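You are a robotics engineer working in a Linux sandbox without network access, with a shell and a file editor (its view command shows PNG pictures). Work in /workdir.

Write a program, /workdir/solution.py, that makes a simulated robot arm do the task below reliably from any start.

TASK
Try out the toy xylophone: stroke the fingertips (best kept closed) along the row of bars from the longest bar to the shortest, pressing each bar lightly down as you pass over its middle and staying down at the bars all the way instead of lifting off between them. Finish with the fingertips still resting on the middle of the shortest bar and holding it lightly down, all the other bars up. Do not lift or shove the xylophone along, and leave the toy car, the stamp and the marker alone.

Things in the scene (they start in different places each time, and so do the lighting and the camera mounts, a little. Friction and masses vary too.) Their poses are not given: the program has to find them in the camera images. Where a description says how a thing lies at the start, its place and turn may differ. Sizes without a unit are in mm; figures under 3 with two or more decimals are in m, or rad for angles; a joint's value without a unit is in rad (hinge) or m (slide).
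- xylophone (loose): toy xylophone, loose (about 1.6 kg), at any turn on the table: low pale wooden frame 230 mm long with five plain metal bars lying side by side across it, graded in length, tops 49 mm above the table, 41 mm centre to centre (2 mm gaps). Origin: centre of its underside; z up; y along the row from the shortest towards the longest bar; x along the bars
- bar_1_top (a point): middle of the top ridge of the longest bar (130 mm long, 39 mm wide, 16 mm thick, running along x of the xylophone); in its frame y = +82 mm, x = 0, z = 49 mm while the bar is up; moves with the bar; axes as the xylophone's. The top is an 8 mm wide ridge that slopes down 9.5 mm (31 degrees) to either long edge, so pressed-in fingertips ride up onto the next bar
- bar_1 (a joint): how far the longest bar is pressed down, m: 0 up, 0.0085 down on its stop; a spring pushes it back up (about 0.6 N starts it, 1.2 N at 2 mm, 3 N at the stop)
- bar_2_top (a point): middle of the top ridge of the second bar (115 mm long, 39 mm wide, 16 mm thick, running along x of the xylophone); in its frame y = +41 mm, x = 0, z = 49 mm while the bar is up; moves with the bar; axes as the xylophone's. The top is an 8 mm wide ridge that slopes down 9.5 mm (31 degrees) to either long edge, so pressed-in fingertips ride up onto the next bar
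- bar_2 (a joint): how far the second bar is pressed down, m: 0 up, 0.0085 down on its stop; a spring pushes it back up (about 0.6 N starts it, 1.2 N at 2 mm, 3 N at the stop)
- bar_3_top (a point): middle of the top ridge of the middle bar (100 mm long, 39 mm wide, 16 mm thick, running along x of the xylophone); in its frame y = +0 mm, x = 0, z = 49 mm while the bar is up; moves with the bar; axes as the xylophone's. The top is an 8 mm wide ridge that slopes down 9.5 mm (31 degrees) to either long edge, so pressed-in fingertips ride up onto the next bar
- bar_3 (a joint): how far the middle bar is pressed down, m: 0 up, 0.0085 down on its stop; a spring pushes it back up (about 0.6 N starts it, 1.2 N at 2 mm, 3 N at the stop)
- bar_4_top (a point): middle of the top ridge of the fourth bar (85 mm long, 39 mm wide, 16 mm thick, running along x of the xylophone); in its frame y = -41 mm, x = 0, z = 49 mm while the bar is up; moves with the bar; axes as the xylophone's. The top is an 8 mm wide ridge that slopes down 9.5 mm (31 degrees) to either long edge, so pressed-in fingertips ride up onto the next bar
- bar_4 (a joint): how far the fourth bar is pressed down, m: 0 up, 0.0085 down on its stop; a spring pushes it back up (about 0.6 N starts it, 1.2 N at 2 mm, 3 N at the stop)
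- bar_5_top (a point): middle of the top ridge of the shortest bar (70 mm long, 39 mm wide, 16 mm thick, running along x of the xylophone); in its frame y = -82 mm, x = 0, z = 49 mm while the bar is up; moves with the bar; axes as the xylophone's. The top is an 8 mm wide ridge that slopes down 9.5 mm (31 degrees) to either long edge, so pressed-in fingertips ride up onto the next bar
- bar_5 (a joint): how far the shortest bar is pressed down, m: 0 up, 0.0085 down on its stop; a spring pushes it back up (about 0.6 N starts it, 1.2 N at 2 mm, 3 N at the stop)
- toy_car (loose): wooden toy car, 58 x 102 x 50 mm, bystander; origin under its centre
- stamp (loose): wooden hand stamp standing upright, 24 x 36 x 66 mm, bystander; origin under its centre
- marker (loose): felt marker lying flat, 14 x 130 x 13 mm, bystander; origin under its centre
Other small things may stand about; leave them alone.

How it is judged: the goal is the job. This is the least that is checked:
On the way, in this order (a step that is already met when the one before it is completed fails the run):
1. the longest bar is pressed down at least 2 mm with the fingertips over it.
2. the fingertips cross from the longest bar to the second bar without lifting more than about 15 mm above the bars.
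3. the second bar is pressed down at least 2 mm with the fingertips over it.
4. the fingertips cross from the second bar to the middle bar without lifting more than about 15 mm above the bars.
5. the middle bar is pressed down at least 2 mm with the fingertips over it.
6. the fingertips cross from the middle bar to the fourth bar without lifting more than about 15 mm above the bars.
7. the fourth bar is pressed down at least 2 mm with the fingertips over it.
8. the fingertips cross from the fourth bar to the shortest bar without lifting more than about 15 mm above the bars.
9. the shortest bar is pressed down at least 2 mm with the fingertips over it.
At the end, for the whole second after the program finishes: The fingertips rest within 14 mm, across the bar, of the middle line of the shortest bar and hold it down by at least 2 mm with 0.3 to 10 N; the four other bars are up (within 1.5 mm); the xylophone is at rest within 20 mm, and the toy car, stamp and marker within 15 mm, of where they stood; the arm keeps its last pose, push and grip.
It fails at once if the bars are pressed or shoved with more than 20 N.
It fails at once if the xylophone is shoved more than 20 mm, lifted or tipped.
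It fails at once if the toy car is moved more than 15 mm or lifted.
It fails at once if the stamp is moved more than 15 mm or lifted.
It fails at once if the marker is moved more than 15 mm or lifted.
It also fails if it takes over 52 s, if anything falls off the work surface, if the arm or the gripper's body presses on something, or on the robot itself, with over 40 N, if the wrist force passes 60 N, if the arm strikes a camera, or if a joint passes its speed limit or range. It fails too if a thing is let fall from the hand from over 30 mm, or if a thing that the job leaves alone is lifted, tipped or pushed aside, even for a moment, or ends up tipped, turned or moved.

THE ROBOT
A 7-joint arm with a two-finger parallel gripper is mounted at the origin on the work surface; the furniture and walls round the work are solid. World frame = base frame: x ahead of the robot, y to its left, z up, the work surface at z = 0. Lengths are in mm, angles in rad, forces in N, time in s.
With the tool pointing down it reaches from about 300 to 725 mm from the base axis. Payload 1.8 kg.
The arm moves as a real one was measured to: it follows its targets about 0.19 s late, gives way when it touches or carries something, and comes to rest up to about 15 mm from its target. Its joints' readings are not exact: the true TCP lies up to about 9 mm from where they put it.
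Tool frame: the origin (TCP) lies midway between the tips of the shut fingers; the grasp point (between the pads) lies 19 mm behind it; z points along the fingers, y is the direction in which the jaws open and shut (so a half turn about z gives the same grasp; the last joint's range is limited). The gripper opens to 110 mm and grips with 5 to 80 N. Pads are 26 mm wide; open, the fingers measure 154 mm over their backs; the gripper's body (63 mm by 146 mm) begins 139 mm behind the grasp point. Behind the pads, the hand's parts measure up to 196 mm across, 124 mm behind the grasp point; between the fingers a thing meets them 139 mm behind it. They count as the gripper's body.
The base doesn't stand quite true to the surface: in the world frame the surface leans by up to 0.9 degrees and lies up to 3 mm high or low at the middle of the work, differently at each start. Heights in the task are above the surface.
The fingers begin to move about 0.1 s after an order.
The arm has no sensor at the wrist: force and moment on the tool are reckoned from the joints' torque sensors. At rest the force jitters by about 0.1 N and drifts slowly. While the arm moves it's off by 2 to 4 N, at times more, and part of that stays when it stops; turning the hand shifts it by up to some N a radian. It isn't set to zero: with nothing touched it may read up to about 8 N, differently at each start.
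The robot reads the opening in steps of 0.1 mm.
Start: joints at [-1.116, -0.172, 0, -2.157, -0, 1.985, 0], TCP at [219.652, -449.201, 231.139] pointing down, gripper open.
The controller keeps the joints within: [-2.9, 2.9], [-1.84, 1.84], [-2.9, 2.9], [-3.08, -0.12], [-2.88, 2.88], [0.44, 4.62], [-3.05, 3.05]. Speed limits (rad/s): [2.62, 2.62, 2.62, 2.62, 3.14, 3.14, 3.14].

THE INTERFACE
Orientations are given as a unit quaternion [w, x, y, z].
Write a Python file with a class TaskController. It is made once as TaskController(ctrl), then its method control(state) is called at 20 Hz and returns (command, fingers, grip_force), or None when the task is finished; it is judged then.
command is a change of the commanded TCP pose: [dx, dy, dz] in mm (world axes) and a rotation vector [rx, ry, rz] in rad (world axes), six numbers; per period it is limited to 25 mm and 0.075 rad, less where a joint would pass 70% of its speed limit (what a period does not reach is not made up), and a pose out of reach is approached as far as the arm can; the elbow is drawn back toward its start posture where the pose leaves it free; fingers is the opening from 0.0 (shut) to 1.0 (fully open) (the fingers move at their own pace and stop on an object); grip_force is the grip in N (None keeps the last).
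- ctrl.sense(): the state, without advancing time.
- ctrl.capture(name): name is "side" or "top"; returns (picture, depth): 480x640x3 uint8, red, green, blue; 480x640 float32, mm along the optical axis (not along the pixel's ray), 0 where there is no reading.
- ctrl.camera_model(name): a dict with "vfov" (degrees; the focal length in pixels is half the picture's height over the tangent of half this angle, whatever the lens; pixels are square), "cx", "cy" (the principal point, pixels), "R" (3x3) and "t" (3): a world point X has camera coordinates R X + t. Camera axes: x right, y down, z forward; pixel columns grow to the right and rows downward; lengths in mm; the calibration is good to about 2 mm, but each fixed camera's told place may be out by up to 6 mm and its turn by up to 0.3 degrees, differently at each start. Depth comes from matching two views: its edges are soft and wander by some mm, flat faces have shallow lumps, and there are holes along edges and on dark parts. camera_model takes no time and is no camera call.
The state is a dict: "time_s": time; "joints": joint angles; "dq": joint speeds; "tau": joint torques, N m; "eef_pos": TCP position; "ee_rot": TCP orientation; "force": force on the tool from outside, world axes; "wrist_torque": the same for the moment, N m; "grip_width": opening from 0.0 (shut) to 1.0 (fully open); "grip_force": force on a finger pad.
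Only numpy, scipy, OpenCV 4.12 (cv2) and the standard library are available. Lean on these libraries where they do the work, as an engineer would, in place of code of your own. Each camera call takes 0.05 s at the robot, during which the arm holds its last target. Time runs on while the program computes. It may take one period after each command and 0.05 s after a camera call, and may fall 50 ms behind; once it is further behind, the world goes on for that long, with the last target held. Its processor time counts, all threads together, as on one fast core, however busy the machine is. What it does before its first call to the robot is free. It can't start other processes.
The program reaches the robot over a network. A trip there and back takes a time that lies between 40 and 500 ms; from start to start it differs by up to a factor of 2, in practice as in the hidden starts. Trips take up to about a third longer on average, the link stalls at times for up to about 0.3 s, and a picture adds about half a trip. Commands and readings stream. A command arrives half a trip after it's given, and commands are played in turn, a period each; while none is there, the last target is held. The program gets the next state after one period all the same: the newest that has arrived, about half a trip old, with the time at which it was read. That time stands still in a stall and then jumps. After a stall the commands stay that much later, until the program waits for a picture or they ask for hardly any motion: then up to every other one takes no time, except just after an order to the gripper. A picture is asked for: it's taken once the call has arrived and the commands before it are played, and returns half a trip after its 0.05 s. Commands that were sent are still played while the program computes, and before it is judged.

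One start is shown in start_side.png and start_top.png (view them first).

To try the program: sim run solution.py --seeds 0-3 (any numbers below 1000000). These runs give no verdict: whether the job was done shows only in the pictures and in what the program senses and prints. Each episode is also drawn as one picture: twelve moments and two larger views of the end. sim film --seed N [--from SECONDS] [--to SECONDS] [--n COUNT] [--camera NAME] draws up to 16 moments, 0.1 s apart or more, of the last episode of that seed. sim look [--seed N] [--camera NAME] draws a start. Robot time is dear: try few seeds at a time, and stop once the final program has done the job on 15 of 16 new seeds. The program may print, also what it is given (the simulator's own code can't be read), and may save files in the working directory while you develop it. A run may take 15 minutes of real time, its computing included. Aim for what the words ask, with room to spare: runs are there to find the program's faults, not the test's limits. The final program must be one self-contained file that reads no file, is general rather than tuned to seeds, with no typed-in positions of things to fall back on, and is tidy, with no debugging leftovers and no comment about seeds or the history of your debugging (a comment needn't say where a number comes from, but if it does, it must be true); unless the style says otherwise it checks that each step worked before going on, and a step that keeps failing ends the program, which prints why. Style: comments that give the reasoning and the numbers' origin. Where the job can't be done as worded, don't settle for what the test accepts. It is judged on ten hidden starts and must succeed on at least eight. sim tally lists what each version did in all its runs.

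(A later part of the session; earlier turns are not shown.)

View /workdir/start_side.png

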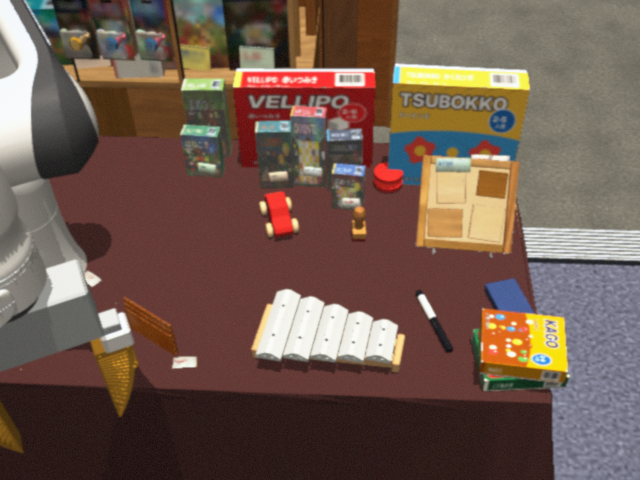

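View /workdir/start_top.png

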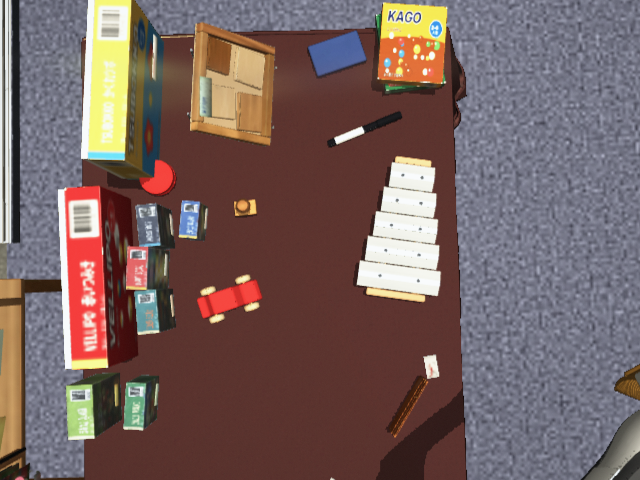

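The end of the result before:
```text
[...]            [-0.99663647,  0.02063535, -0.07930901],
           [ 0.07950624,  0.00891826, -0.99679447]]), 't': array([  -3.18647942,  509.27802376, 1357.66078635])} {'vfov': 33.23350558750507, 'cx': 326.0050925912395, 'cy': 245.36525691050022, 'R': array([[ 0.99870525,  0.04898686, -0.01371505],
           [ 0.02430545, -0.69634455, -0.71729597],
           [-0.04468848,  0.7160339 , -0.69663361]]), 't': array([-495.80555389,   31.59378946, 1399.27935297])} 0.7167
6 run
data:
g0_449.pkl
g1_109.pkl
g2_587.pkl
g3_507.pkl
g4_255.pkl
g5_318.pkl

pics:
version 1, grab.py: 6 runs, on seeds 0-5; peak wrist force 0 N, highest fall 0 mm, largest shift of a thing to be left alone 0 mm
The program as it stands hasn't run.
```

```bash
cd /workdir; cat > v.py <<'E'
import pickle,glob,numpy as np,cv2
fs=sorted(glob.glob('data/g*.pkl'))
T=[];S=[];H=[]
for f in fs:
    d=pickle.load(open(f,'rb'))
    T.append(d['top'][0][0][...,::-1]);S.append(d['side'][0][0][...,::-1])
    m=d['top_m'];z=d['top'][0][1]
    F=240/np.tan(np.radians(m['vfov']/2));v,u=np.mgrid[:480,:640]
    P=(np.dstack([(u-m['cx'])/F*z,(v-m['cy'])/F*z,z])-m['t'])@m['R']
    h=cv2.applyColorMap(np.clip((P[...,2]+10)/80*255,0,255).astype('u1'),cv2.COLORMAP_TURBO);h[z==0]=0
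    H.append(h)
g=lambda L:np.vstack([np.hstack(L[:3]),np.hstack(L[3:6])])
cv2.imwrite('t.png',g(T));cv2.imwrite('s.png',g(S));cv2.imwrite('h.png',g(H))
E
python3 v.py; python3 -c "import matplotlib"
```

View /workdir/t.png

View /workdir/s.png

View /workdir/h.png

```text
Traceback (most recent call last):
  File "<string>", line 1, in <module>
    import matplotlib
ModuleNotFoundError: No module named 'matplotlib'
```

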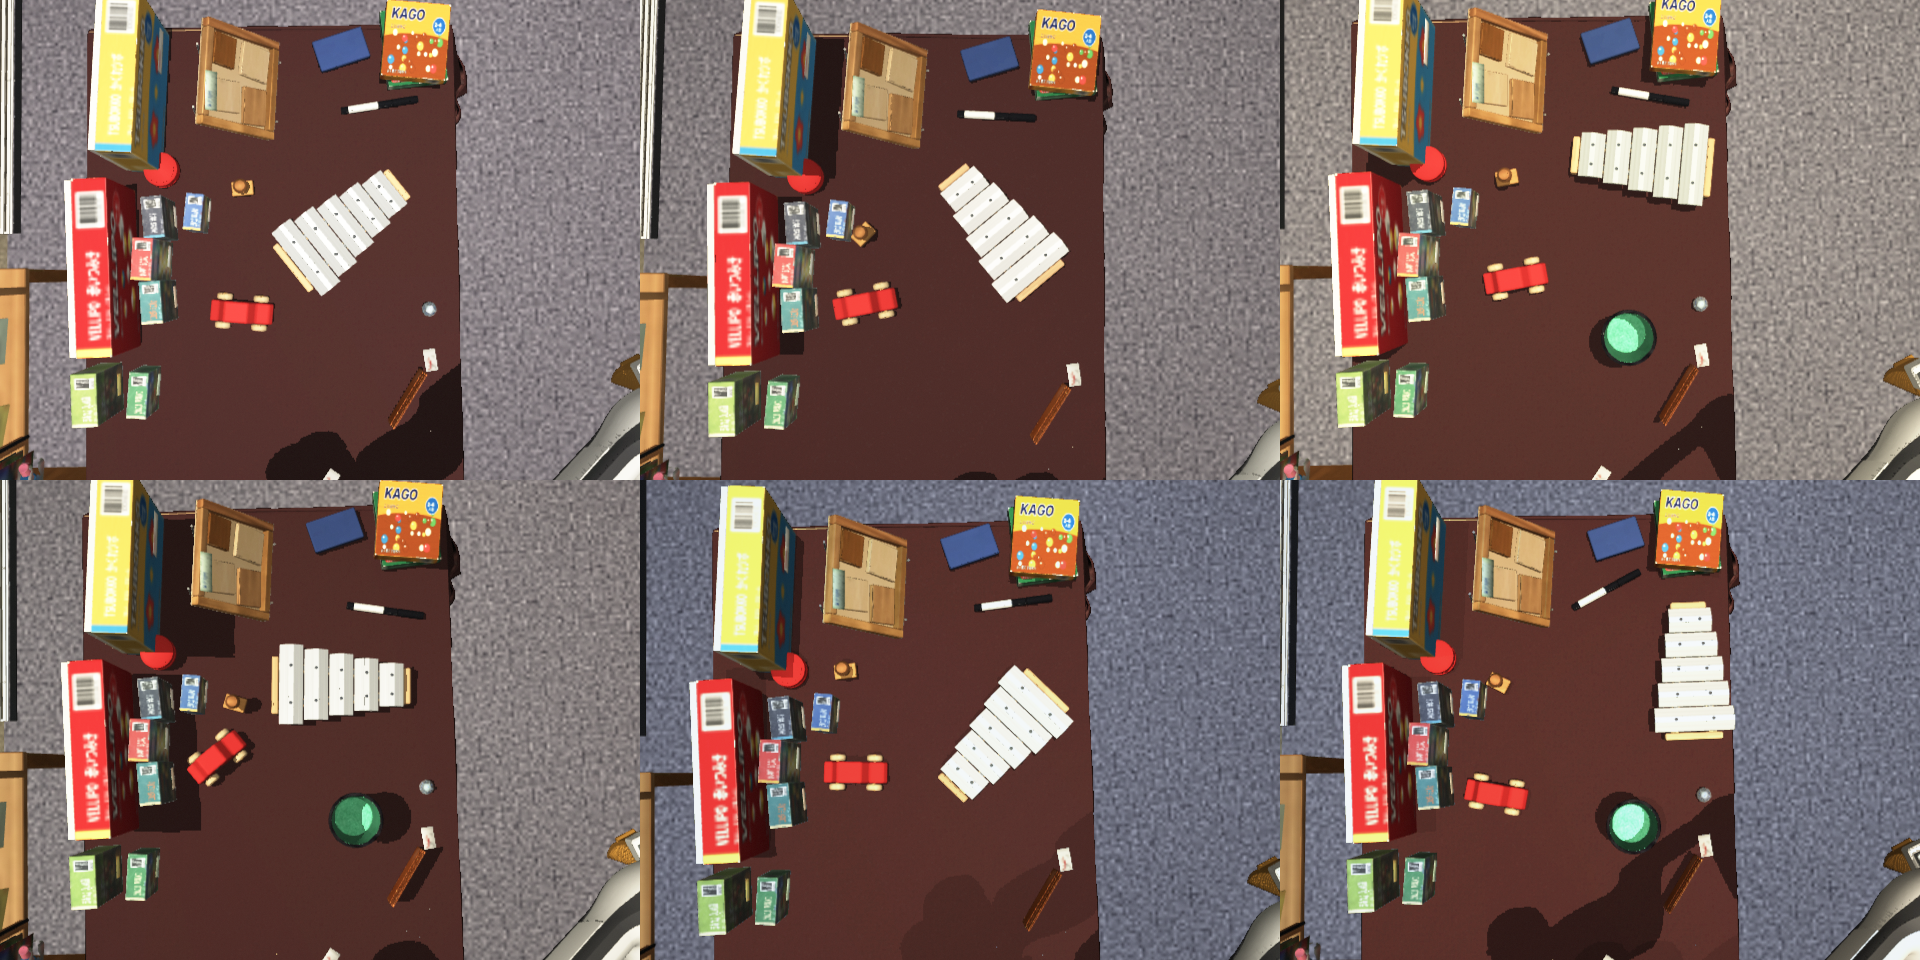

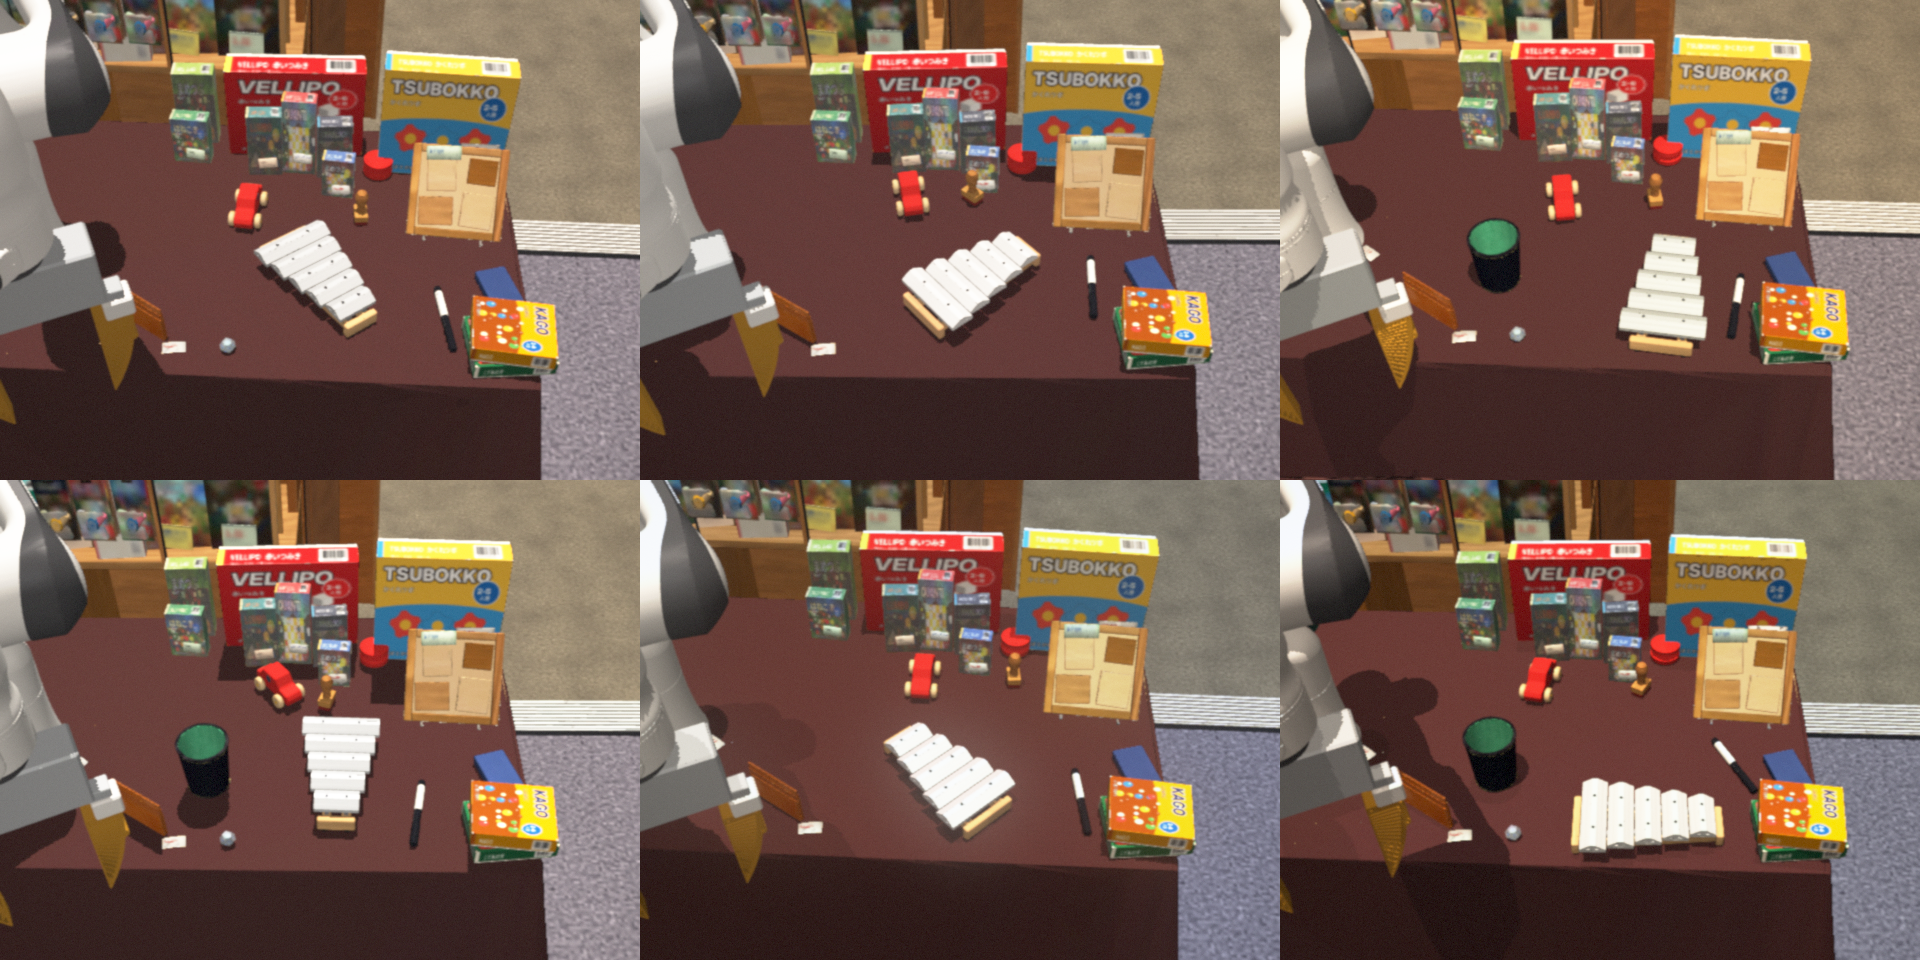

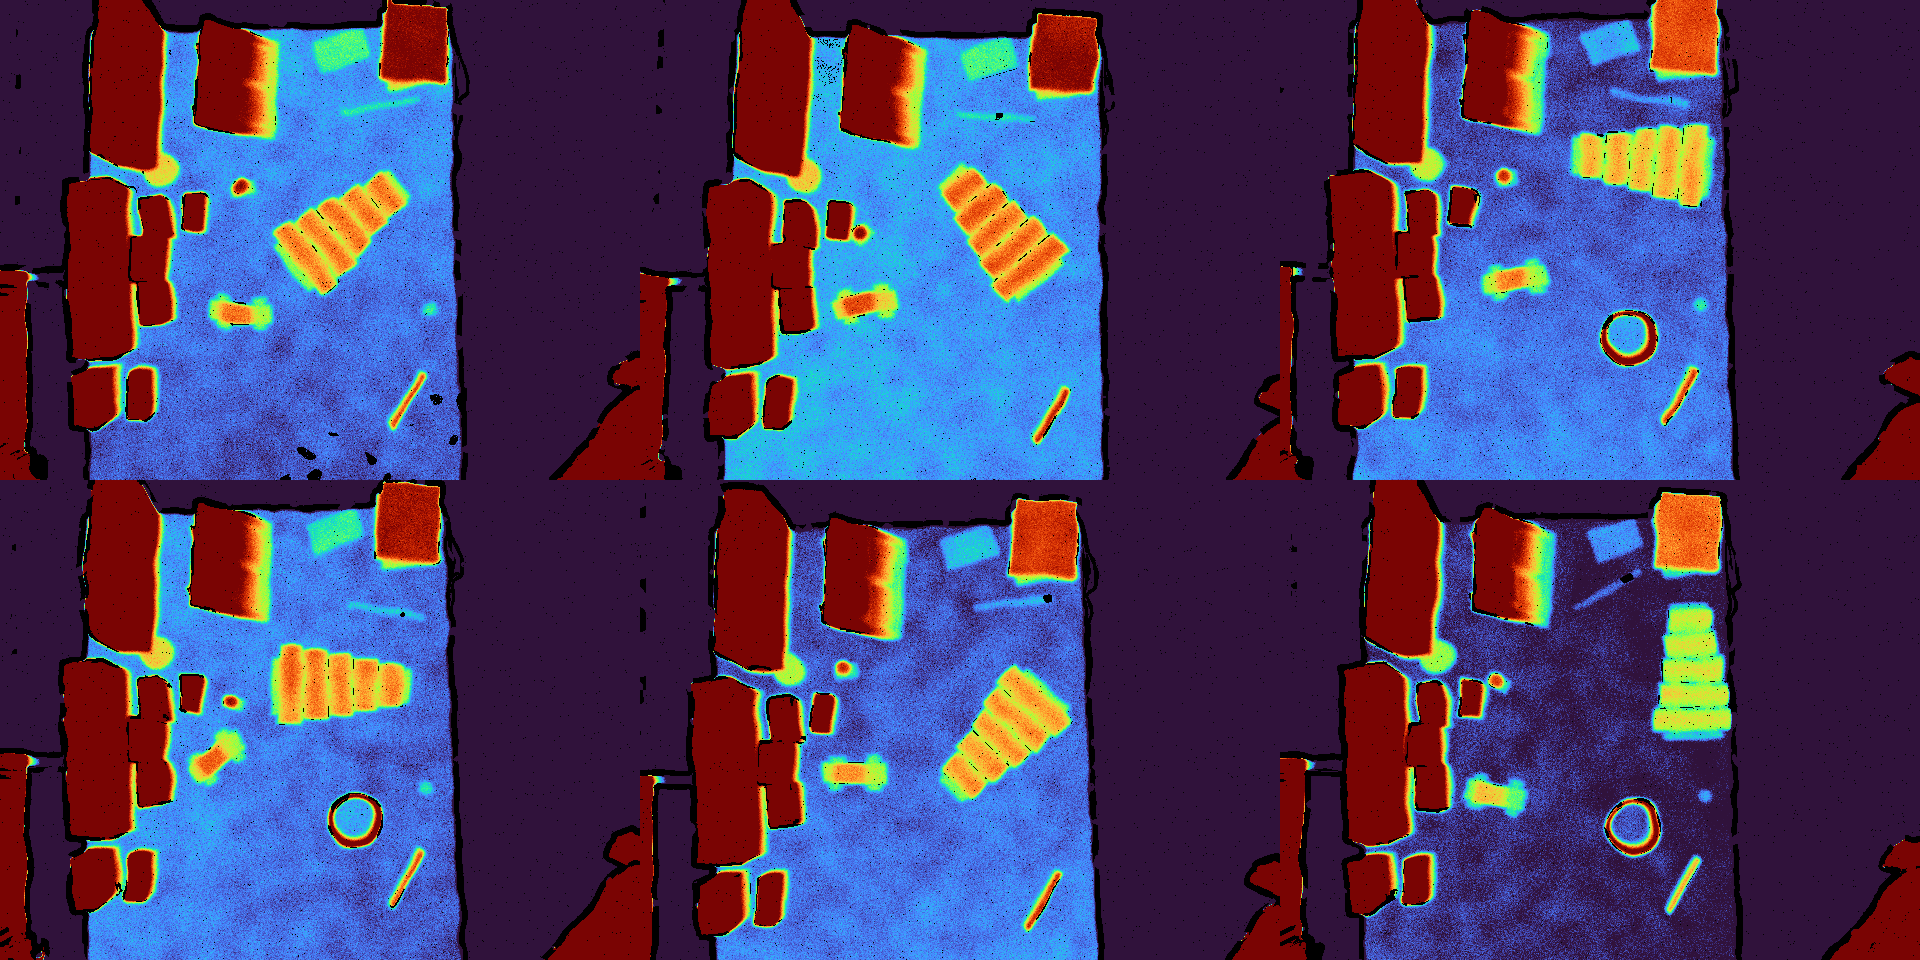

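```bash
cd /workdir; cat > per.py <<'E'
import numpy as np, cv2
from scipy import ndimage, optimize
from scipy.spatial.transform import Rotation as Rot
BAR_Y=np.array([82.,41,0,-41,-82]); BAR_L=np.array([130.,115,100,85,70])
class Camera:
    def __init__(s,m):
        s.R=np.array(m['R']);s.t=np.array(m['t']);s.f=240/np.tan(np.radians(m['vfov']/2));s.c=np.array([m['cx'],m['cy']])
        s.o=-s.R.T@s.t
        v,u=np.mgrid[:480,:640]
        s.rays=(np.dstack([(u-s.c[0])/s.f,(v-s.c[1])/s.f,np.ones(u.shape)])@s.R).astype('f4')
    def cloud(s,z): return s.o.astype('f4')+s.rays*z[...,None]
    def project(s,X):
        q=X@s.R.T+s.t
        return s.c+s.f*q[...,:2]/q[...,2:]
def fit_table(P,ok):
    Q=P[::4,::4][ok[::4,::4]]; Q=Q[abs(Q[:,2])<25].astype(float)
    A=np.c_[Q[:,:2],np.ones(len(Q))]; p=np.array([0,0,np.median(Q[:,2])])
    for tol in (10,6,4,3,3):
        k=abs(Q[:,2]-A@p)<tol; p=np.linalg.lstsq(A[k],Q[k,2],rcond=None)[0]
    return p
def frame(plane,x,y,yaw):
    z=np.array([-plane[0],-plane[1],1]);z/=np.linalg.norm(z)
    ex=np.array([np.cos(yaw),np.sin(yaw),0]);ex-=z*(ex@z);ex/=np.linalg.norm(ex)
    return np.c_[ex,np.cross(z,ex),z],np.array([x,y,plane@[x,y,1]])
def coarse(cam,rgb,z):
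    P=cam.cloud(z);pl=fit_table(P,z>0);h=P[...,2]-(P[...,0]*pl[0]+P[...,1]*pl[1]+pl[2])
    hsv=cv2.cvtColor(rgb,cv2.COLOR_RGB2HSV)
    m=((z>0)&(h>30)&(h<60)&(hsv[...,1]<70)&(hsv[...,2]>90)).astype('u1')
    m=cv2.morphologyEx(m,cv2.MORPH_CLOSE,np.ones((5,5),'u1'))
    n,lab,st,_=cv2.connectedComponentsWithStats(m);k=1+np.argmax(st[1:,4])
    sel=(lab==k);r=cam.rays[sel];t=(np.median(P[sel&(z>0)][:,2])-cam.o[2])/r[:,2];Q=(cam.o+r*t[:,None])[:,:2]
    c=Q.mean(0);w,V=np.linalg.eigh(np.cov(Q.T));a=V[:,1];s=(Q-c)@a
    if (s**3).mean()>0:a=-a
    c=c-a*(BAR_Y@BAR_L/BAR_L.sum())
    return pl,c,np.arctan2(a[1],a[0])-np.pi/2,np.sqrt(w),st[k,4]
E
cat > v2.py <<'E'
from per import *
import pickle,glob
out=[]
for f in sorted(glob.glob('data/g*.pkl')):
    d=pickle.load(open(f,'rb'));row=[]
    for n in('top','side'):
        cam=Camera(d[n+'_m']);rgb,z=d[n][0]
        pl,c,yaw,w,a=coarse(cam,rgb,z);print(f,n,np.round([np.degrees(pl[0]),np.degrees(pl[1]),pl@[550,0,1]],2),c.round(1),round(np.degrees(yaw)%360,1),w.round(1),a, np.std((d[n][0][1]-d[n][1][1])[200:300,300:400].clip(-10,10)))
        R,o=frame(pl,*c,yaw);cc=cam.project(o+[0,0,40]).astype(int);S=4
        im=cv2.resize(cv2.getRectSubPix(rgb,(161,161),tuple(map(float,cc))),None,fx=S,fy=S,interpolation=cv2.INTER_CUBIC)[...,::-1].copy()
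        for y,L in zip(BAR_Y,BAR_L):
            for sx in(-1,1):
                pts=np.array([[sx*L/2,y+a,b] for a,b in[(-19.5,33),(-19.5,39.5),(-4,49),(4,49),(19.5,39.5),(19.5,33)]])
                cv2.polylines(im,[((cam.project(pts@R.T+o)-cc+80.5)*S).astype('i4')],True,(0,0,255),1)
        row.append(im)
    out.append(np.vstack(row))
cv2.imwrite('t.png',np.hstack([out[0],out[3],out[5]]))
E
python3 v2.py
```

View /workdir/t.png

```text
data/g0_449.pkl top [0.72 0.   3.43] [500.6 -56.4] 38.7 [29.2 57.8] 7395 4.644811
data/g0_449.pkl side [ 0.96  0.03 -5.7 ] [509.5 -62.3] 37.5 [31.4 57.9] 5763 4.6526113
data/g1_109.pkl top [-0.07  0.51  6.04] [518.5 -62.2] 129.9 [29.8 56.7] 7643 4.491819
data/g1_109.pkl side [-0.26  0.71  1.11] [512.8 -68.3] 130.0 [31.8 56.9] 6011 4.87779
data/g2_587.pkl top [-0.73  0.17 -2.19] [593.4 -90.3] 174.1 [29.8 56.7] 7539 4.2516446
data/g2_587.pkl side [-0.8  -0.13 -6.27] [ 601.5 -109.3] 174.4 [29.8 57. ] 6107 4.6484866
data/g3_507.pkl top [0.21 0.73 1.87] [540.1 -51.5] 357.8 [29.9 57. ] 7435 4.534751
data/g3_507.pkl side [0.35 0.86 1.96] [540.  -59.5] 357.9 [29.5 58.3] 5477 5.0868697
data/g4_255.pkl top [-0.59 -0.09 -1.04] [473.2 -86. ] 225.7 [29.7 57. ] 7685 4.4829774
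data/g4_255.pkl side [-0.65 -0.07  4.19] [ 478.8 -101. ] 224.0 [31.6 57. ] 6356 4.6242495
data/g5_318.pkl top [-0.07  0.7  -9.36] [ 570.1 -171.3] 89.9 [29.4 57.5] 7224 4.495442
data/g5_318.pkl side [0.02 0.92 5.14] [ 570.7 -177.8] 92.6 [32.  57.6] 7234 4.684401
```

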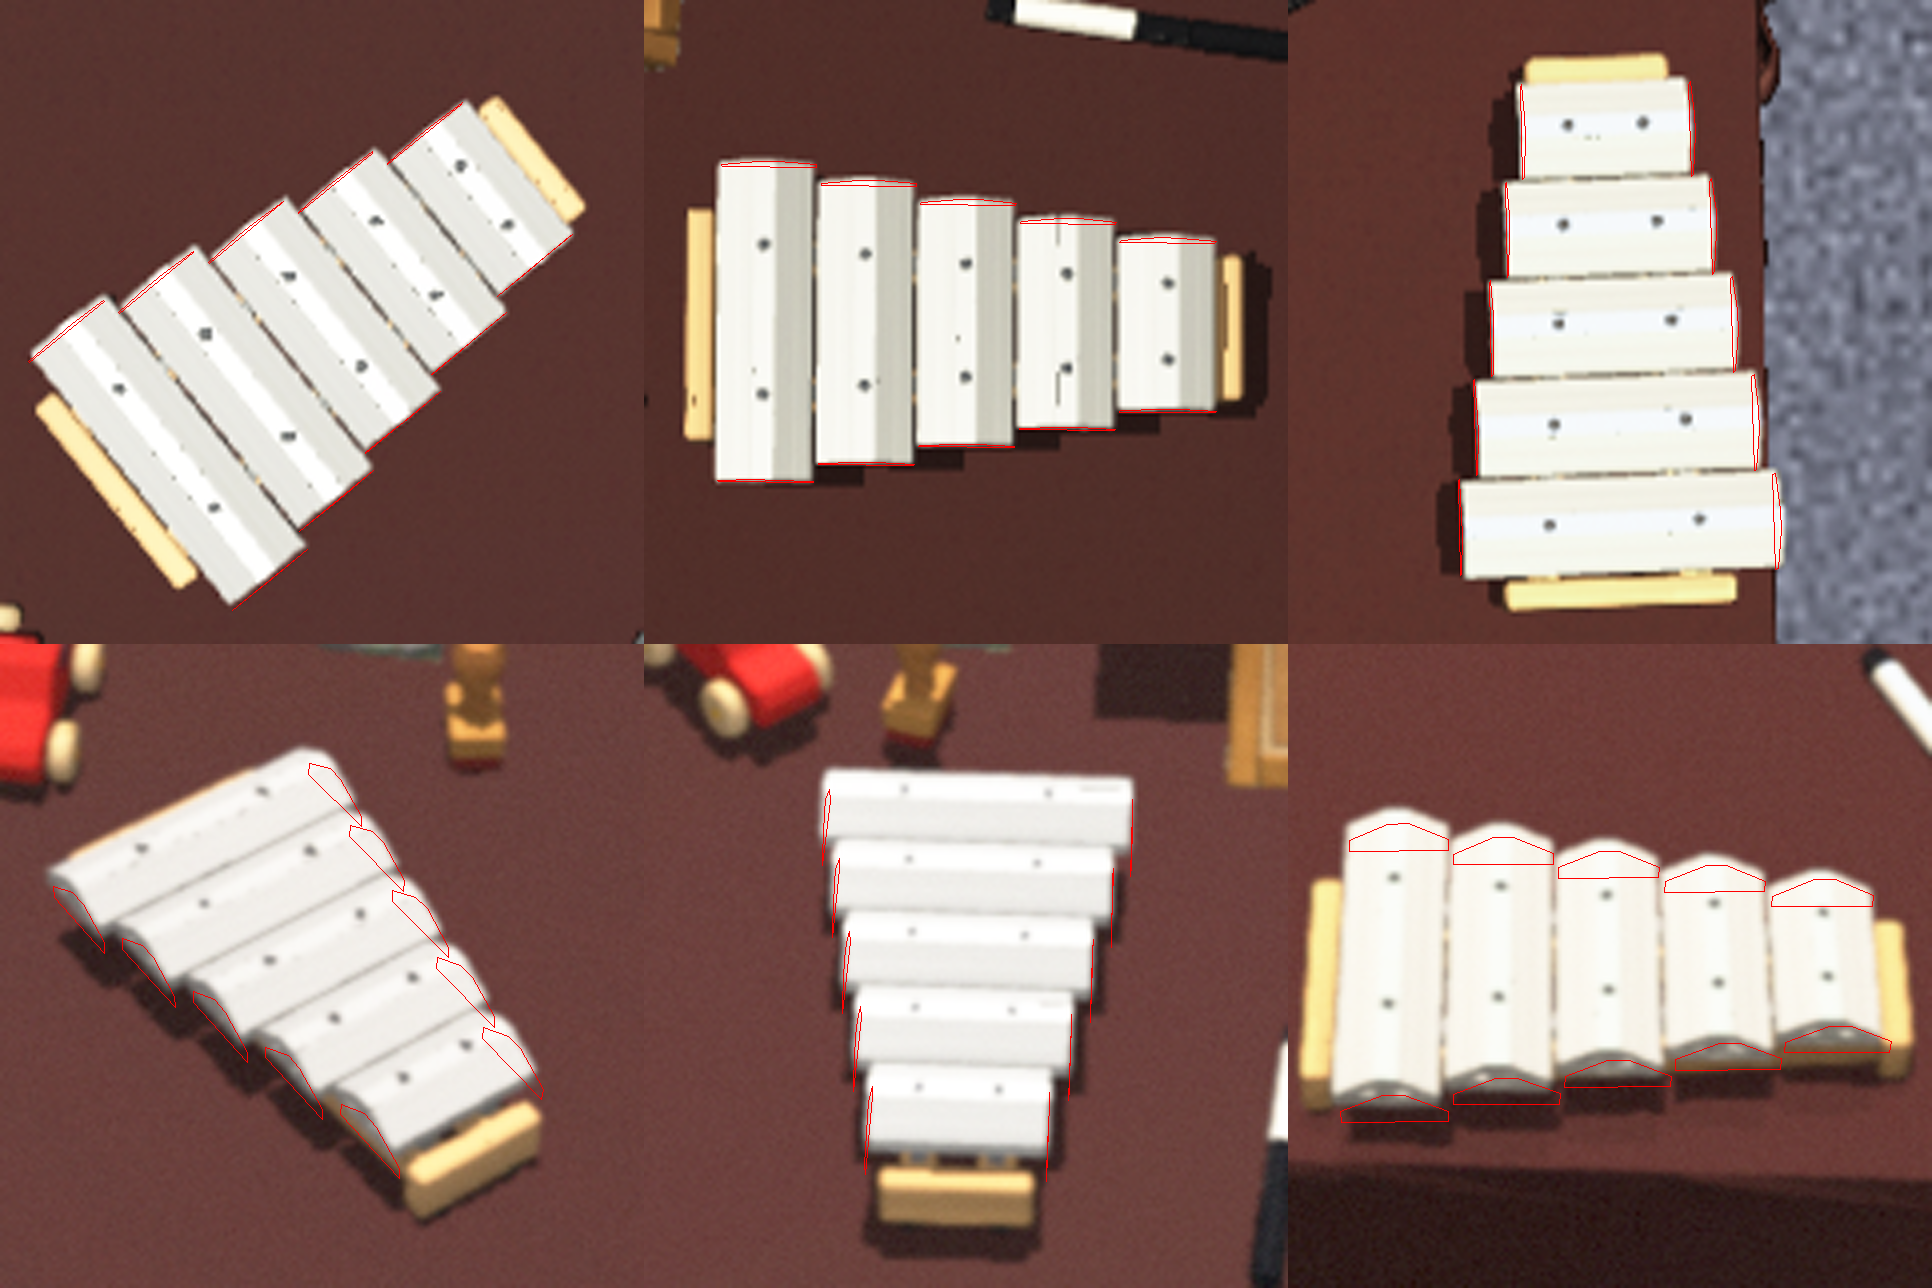

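```bash
cd /workdir; cat per.py > ex1.py; cat >> ex1.py <<'E'
import pickle
def rot(q): return Rot.from_quat([q[1],q[2],q[3],q[0]])
class TaskController:
    def __init__(s,c):
        s.c=c;s.top=Camera(c.camera_model('top'));s.g=s.run();s.log=[];s.pics=[]
    def control(s,st):
        if not s.log: s.p=st['eef_pos'].copy();s.r=rot(st['ee_rot'])
        s.st=st;s.log.append((st,s.p.copy(),s.r.as_quat()))
        try:return next(s.g),0.,40.
        except StopIteration:
            pickle.dump(dict(log=s.log,pics=s.pics,top=s.c.camera_model('top'),side=s.c.camera_model('side'),R=s.R,o=s.o),open('/workdir/data/e1_%d.pkl'%abs(s.top.t[0]*100),'wb'))
    def snap(s,n):
        s.pics.append((n,len(s.log),*s.c.capture(n)));return s.pics[-1][2:]
    def move(s,p,T,r=None,lin=False):
        p0,r0=s.p.copy(),s.r;rv=((r or r0)*r0.inv()).as_rotvec();n=int(T*20)
        for i in range(1,n+1):
            u=i/n
            if not lin:u=u*u*(3-2*u)
            pn=p0+u*(p-p0);rn=Rot.from_rotvec(u*rv)*r0
            d=np.r_[pn-s.p,(rn*s.r.inv()).as_rotvec()];s.p,s.r=pn,rn
            yield d
    def wait(s,T):
        for i in range(int(T*20)):yield np.zeros(6)
    def run(s):
        pl,c,yaw,_,_=coarse(s.top,*s.snap('top'));s.snap('side')
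        R,o=frame(pl,*c,yaw);s.R,s.o=R,o
        W=lambda y,z:o+R@[0,y,49+z]
        cands=[Rot.from_euler('z',yaw+k*np.pi)*Rot.from_euler('x',np.pi) for k in(0,1)]
        r=min(cands,key=lambda r:(r*Rot.from_euler('x',np.pi).inv()).magnitude())
        yield from s.move(W(82,150),3,r)
        yield from s.move(W(82,35),1.5)
        yield from s.wait(1.5);s.snap('side');s.snap('top')
        goal=W(82,20)
        for k in range(2):
            yield from s.move(s.p+goal-s.st['eef_pos'],.6);yield from s.wait(1.2);print(s.st['eef_pos']-goal,s.p-goal);s.snap('side')
        f0=s.st['force'][2]
        for k in range(14):
            yield from s.move(s.p+[0,0,-3],.6,lin=True);yield from s.wait(.6);s.snap('side')
            print(k,(R.T@(s.st['eef_pos']-o)).round(1),(R.T@(s.p-o)).round(1),s.st['force'].round(2))
            if s.st['force'][2]-f0>7:break
        yield from s.move(s.p+[0,0,40],1.5);yield from s.wait(.8);s.snap('side')
        yield from s.move(s.p+R@[0,-164,0],6,lin=True);yield from s.wait(.8);s.snap('side')
E
sim run ex1.py --seeds 3; ls pics data
```

```text
seed 3: ran (39.95 s, 0.08 s of it while the program computed)
  peaks (forces smoothed over 0.04 s; joint_speed as a share of its limit): {'wrist_N': 7.84, 'joint_speed': 0.18}
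  printed:
    [-0.10184084 -0.13904187 -0.10472925] [ 0.59270056 -2.78560019 -2.07045378]
    [-0.10549461 -0.01339746 -0.05973486] [ 0.6945414  -2.64655832 -1.96572453]
    0 [ 0.4 81.7 67.1] [-1.2 79.5 64. ] [-1.1  -0.59 -0.02]
    1 [ 0.4 81.6 64.1] [-1.2 79.6 61. ] [-0.98 -0.1  -0.18]
    2 [ 0.4 81.6 61.1] [-1.2 79.6 58. ] [-0.96  0.83  0.56]
    3 [ 0.4 81.6 58.2] [-1.3 79.6 55. ] [-1.25 -0.45  0.65]
    4 [ 0.3 81.6 55.1] [-1.3 79.6 52. ] [-1.68 -0.47  0.8 ]
    5 [ 0.3 81.6 52.1] [-1.3 79.7 49. ] [-0.67  0.11  1.32]
    6 [ 0.3 81.6 49.1] [-1.3 79.7 46. ] [-0.87 -0.21  1.55]
    7 [ 0.3 81.5 46.5] [-1.4 79.7 43. ] [-1.67  0.09  1.12]
    8 [ 0.4 81.5 44.4] [-1.4 79.7 40. ] [-0.95  0.01  2.51]
    9 [ 0.5 81.6 42.2] [-1.4 79.7 37. ] [0.14 0.78 3.17]
    10 [ 0.5 81.6 40.1] [-1.5 79.8 34. ] [-0.86  0.91  3.5 ]
    11 [ 0.6 81.6 38. ] [-1.5 79.8 31. ] [-1.15  0.46  4.56]
    12 [ 0.6 81.6 37.8] [-1.5 79.8 28. ] [-1.82  0.19  6.26]
    13 [ 0.6 81.6 37.6] [-1.5 79.8 25. ] [-2.36 -0.03  8.59]
seed 3 drawn, picture: /workdir/pics/film_7_3.png
1 run
data:
e1_449.pkl
g0_449.pkl
g1_109.pkl
g2_587.pkl
g3_507.pkl
g4_255.pkl
g5_318.pkl

pics:
film_7_3.png
```

View /workdir/pics/film_7_3.png

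```bash
cd /workdir; cat > plot.py <<'E'
import numpy as np,cv2
def plot(panels,fn,W=1800,H=230):
    ims=[]
    for name,t,ys in panels:
        im=np.full((H,W,3),255,'u1');ys=np.atleast_2d(ys);lo,hi=np.nanmin(ys),np.nanmax(ys)+1e-6
        X=lambda t_:60+(t_-t.min())/(t.max()-t.min())*(W-70);Y=lambda y:H-15-(y-lo)/(hi-lo)*(H-30)
        for g in np.linspace(lo,hi,6):
            cv2.line(im,(60,int(Y(g))),(W,int(Y(g))),(220,)*3);cv2.putText(im,'%.1f'%g,(0,int(Y(g))+4),0,.45,(0,0,0))
        for g in np.linspace(t.min(),t.max(),21):
            cv2.line(im,(int(X(g)),0),(int(X(g)),H),(230,)*3);cv2.putText(im,'%.1f'%g,(int(X(g))-15,H-2),0,.4,(0,0,0))
        for y,c in zip(ys,[(0,0,220),(0,150,0),(220,0,0),(0,0,0)]):cv2.polylines(im,[np.c_[X(t),Y(y)].astype('i4')],False,c,1,cv2.LINE_AA)
        cv2.putText(im,name,(70,15),0,.55,(0,0,0));ims.append(im)
    cv2.imwrite(fn,np.vstack(ims))
E
cat > v3.py <<'E'
from per import *;from plot import plot
import pickle
d=pickle.load(open('data/e1_449.pkl','rb'));R,o=d['R'],d['o'];L=d['log']
t=np.array([l[0]['time_s'] for l in L]);p=np.array([l[0]['eef_pos'] for l in L]);c=np.array([l[1] for l in L]);F=np.array([l[0]['force'] for l in L])
q=np.array([(Rot.from_quat(np.roll(l[0]['ee_rot'],-1))*Rot.from_quat(l[2]).inv()).as_rotvec() for l in L])
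plot([('err',t,((p-c)@R).T.clip(-15,15)),('z',t,((np.array([p,c])-o)@R)[...,2].clip(0,90)),('F',t,(F@R).T),('rot',t,np.degrees(q.T).clip(-2,2))],'p.png')
cam=Camera(d['side']);ims=[]
S=[x for x in d['pics'] if x[0]=='side']
for k in [1,3,9,11,13,17,18,19]:
    n,i,rgb,z=S[k];X=p[i-1];cc=cam.project(X+[0,0,20]).round()
    im=cv2.resize(cv2.getRectSubPix(rgb,(95,121),tuple(map(float,cc))),None,fx=5,fy=5,interpolation=cv2.INTER_CUBIC)[...,::-1].copy()
    cv2.circle(im,tuple(((cam.project(X)-cc+[47.5,60.5])*5).astype(int)),3,(255,0,0),-1);ims.append(im)
cv2.imwrite('t.png',np.vstack([np.hstack(ims[:4]),np.hstack(ims[4:])]))
E
python3 v3.py
```

View /workdir/p.png

View /workdir/t.png

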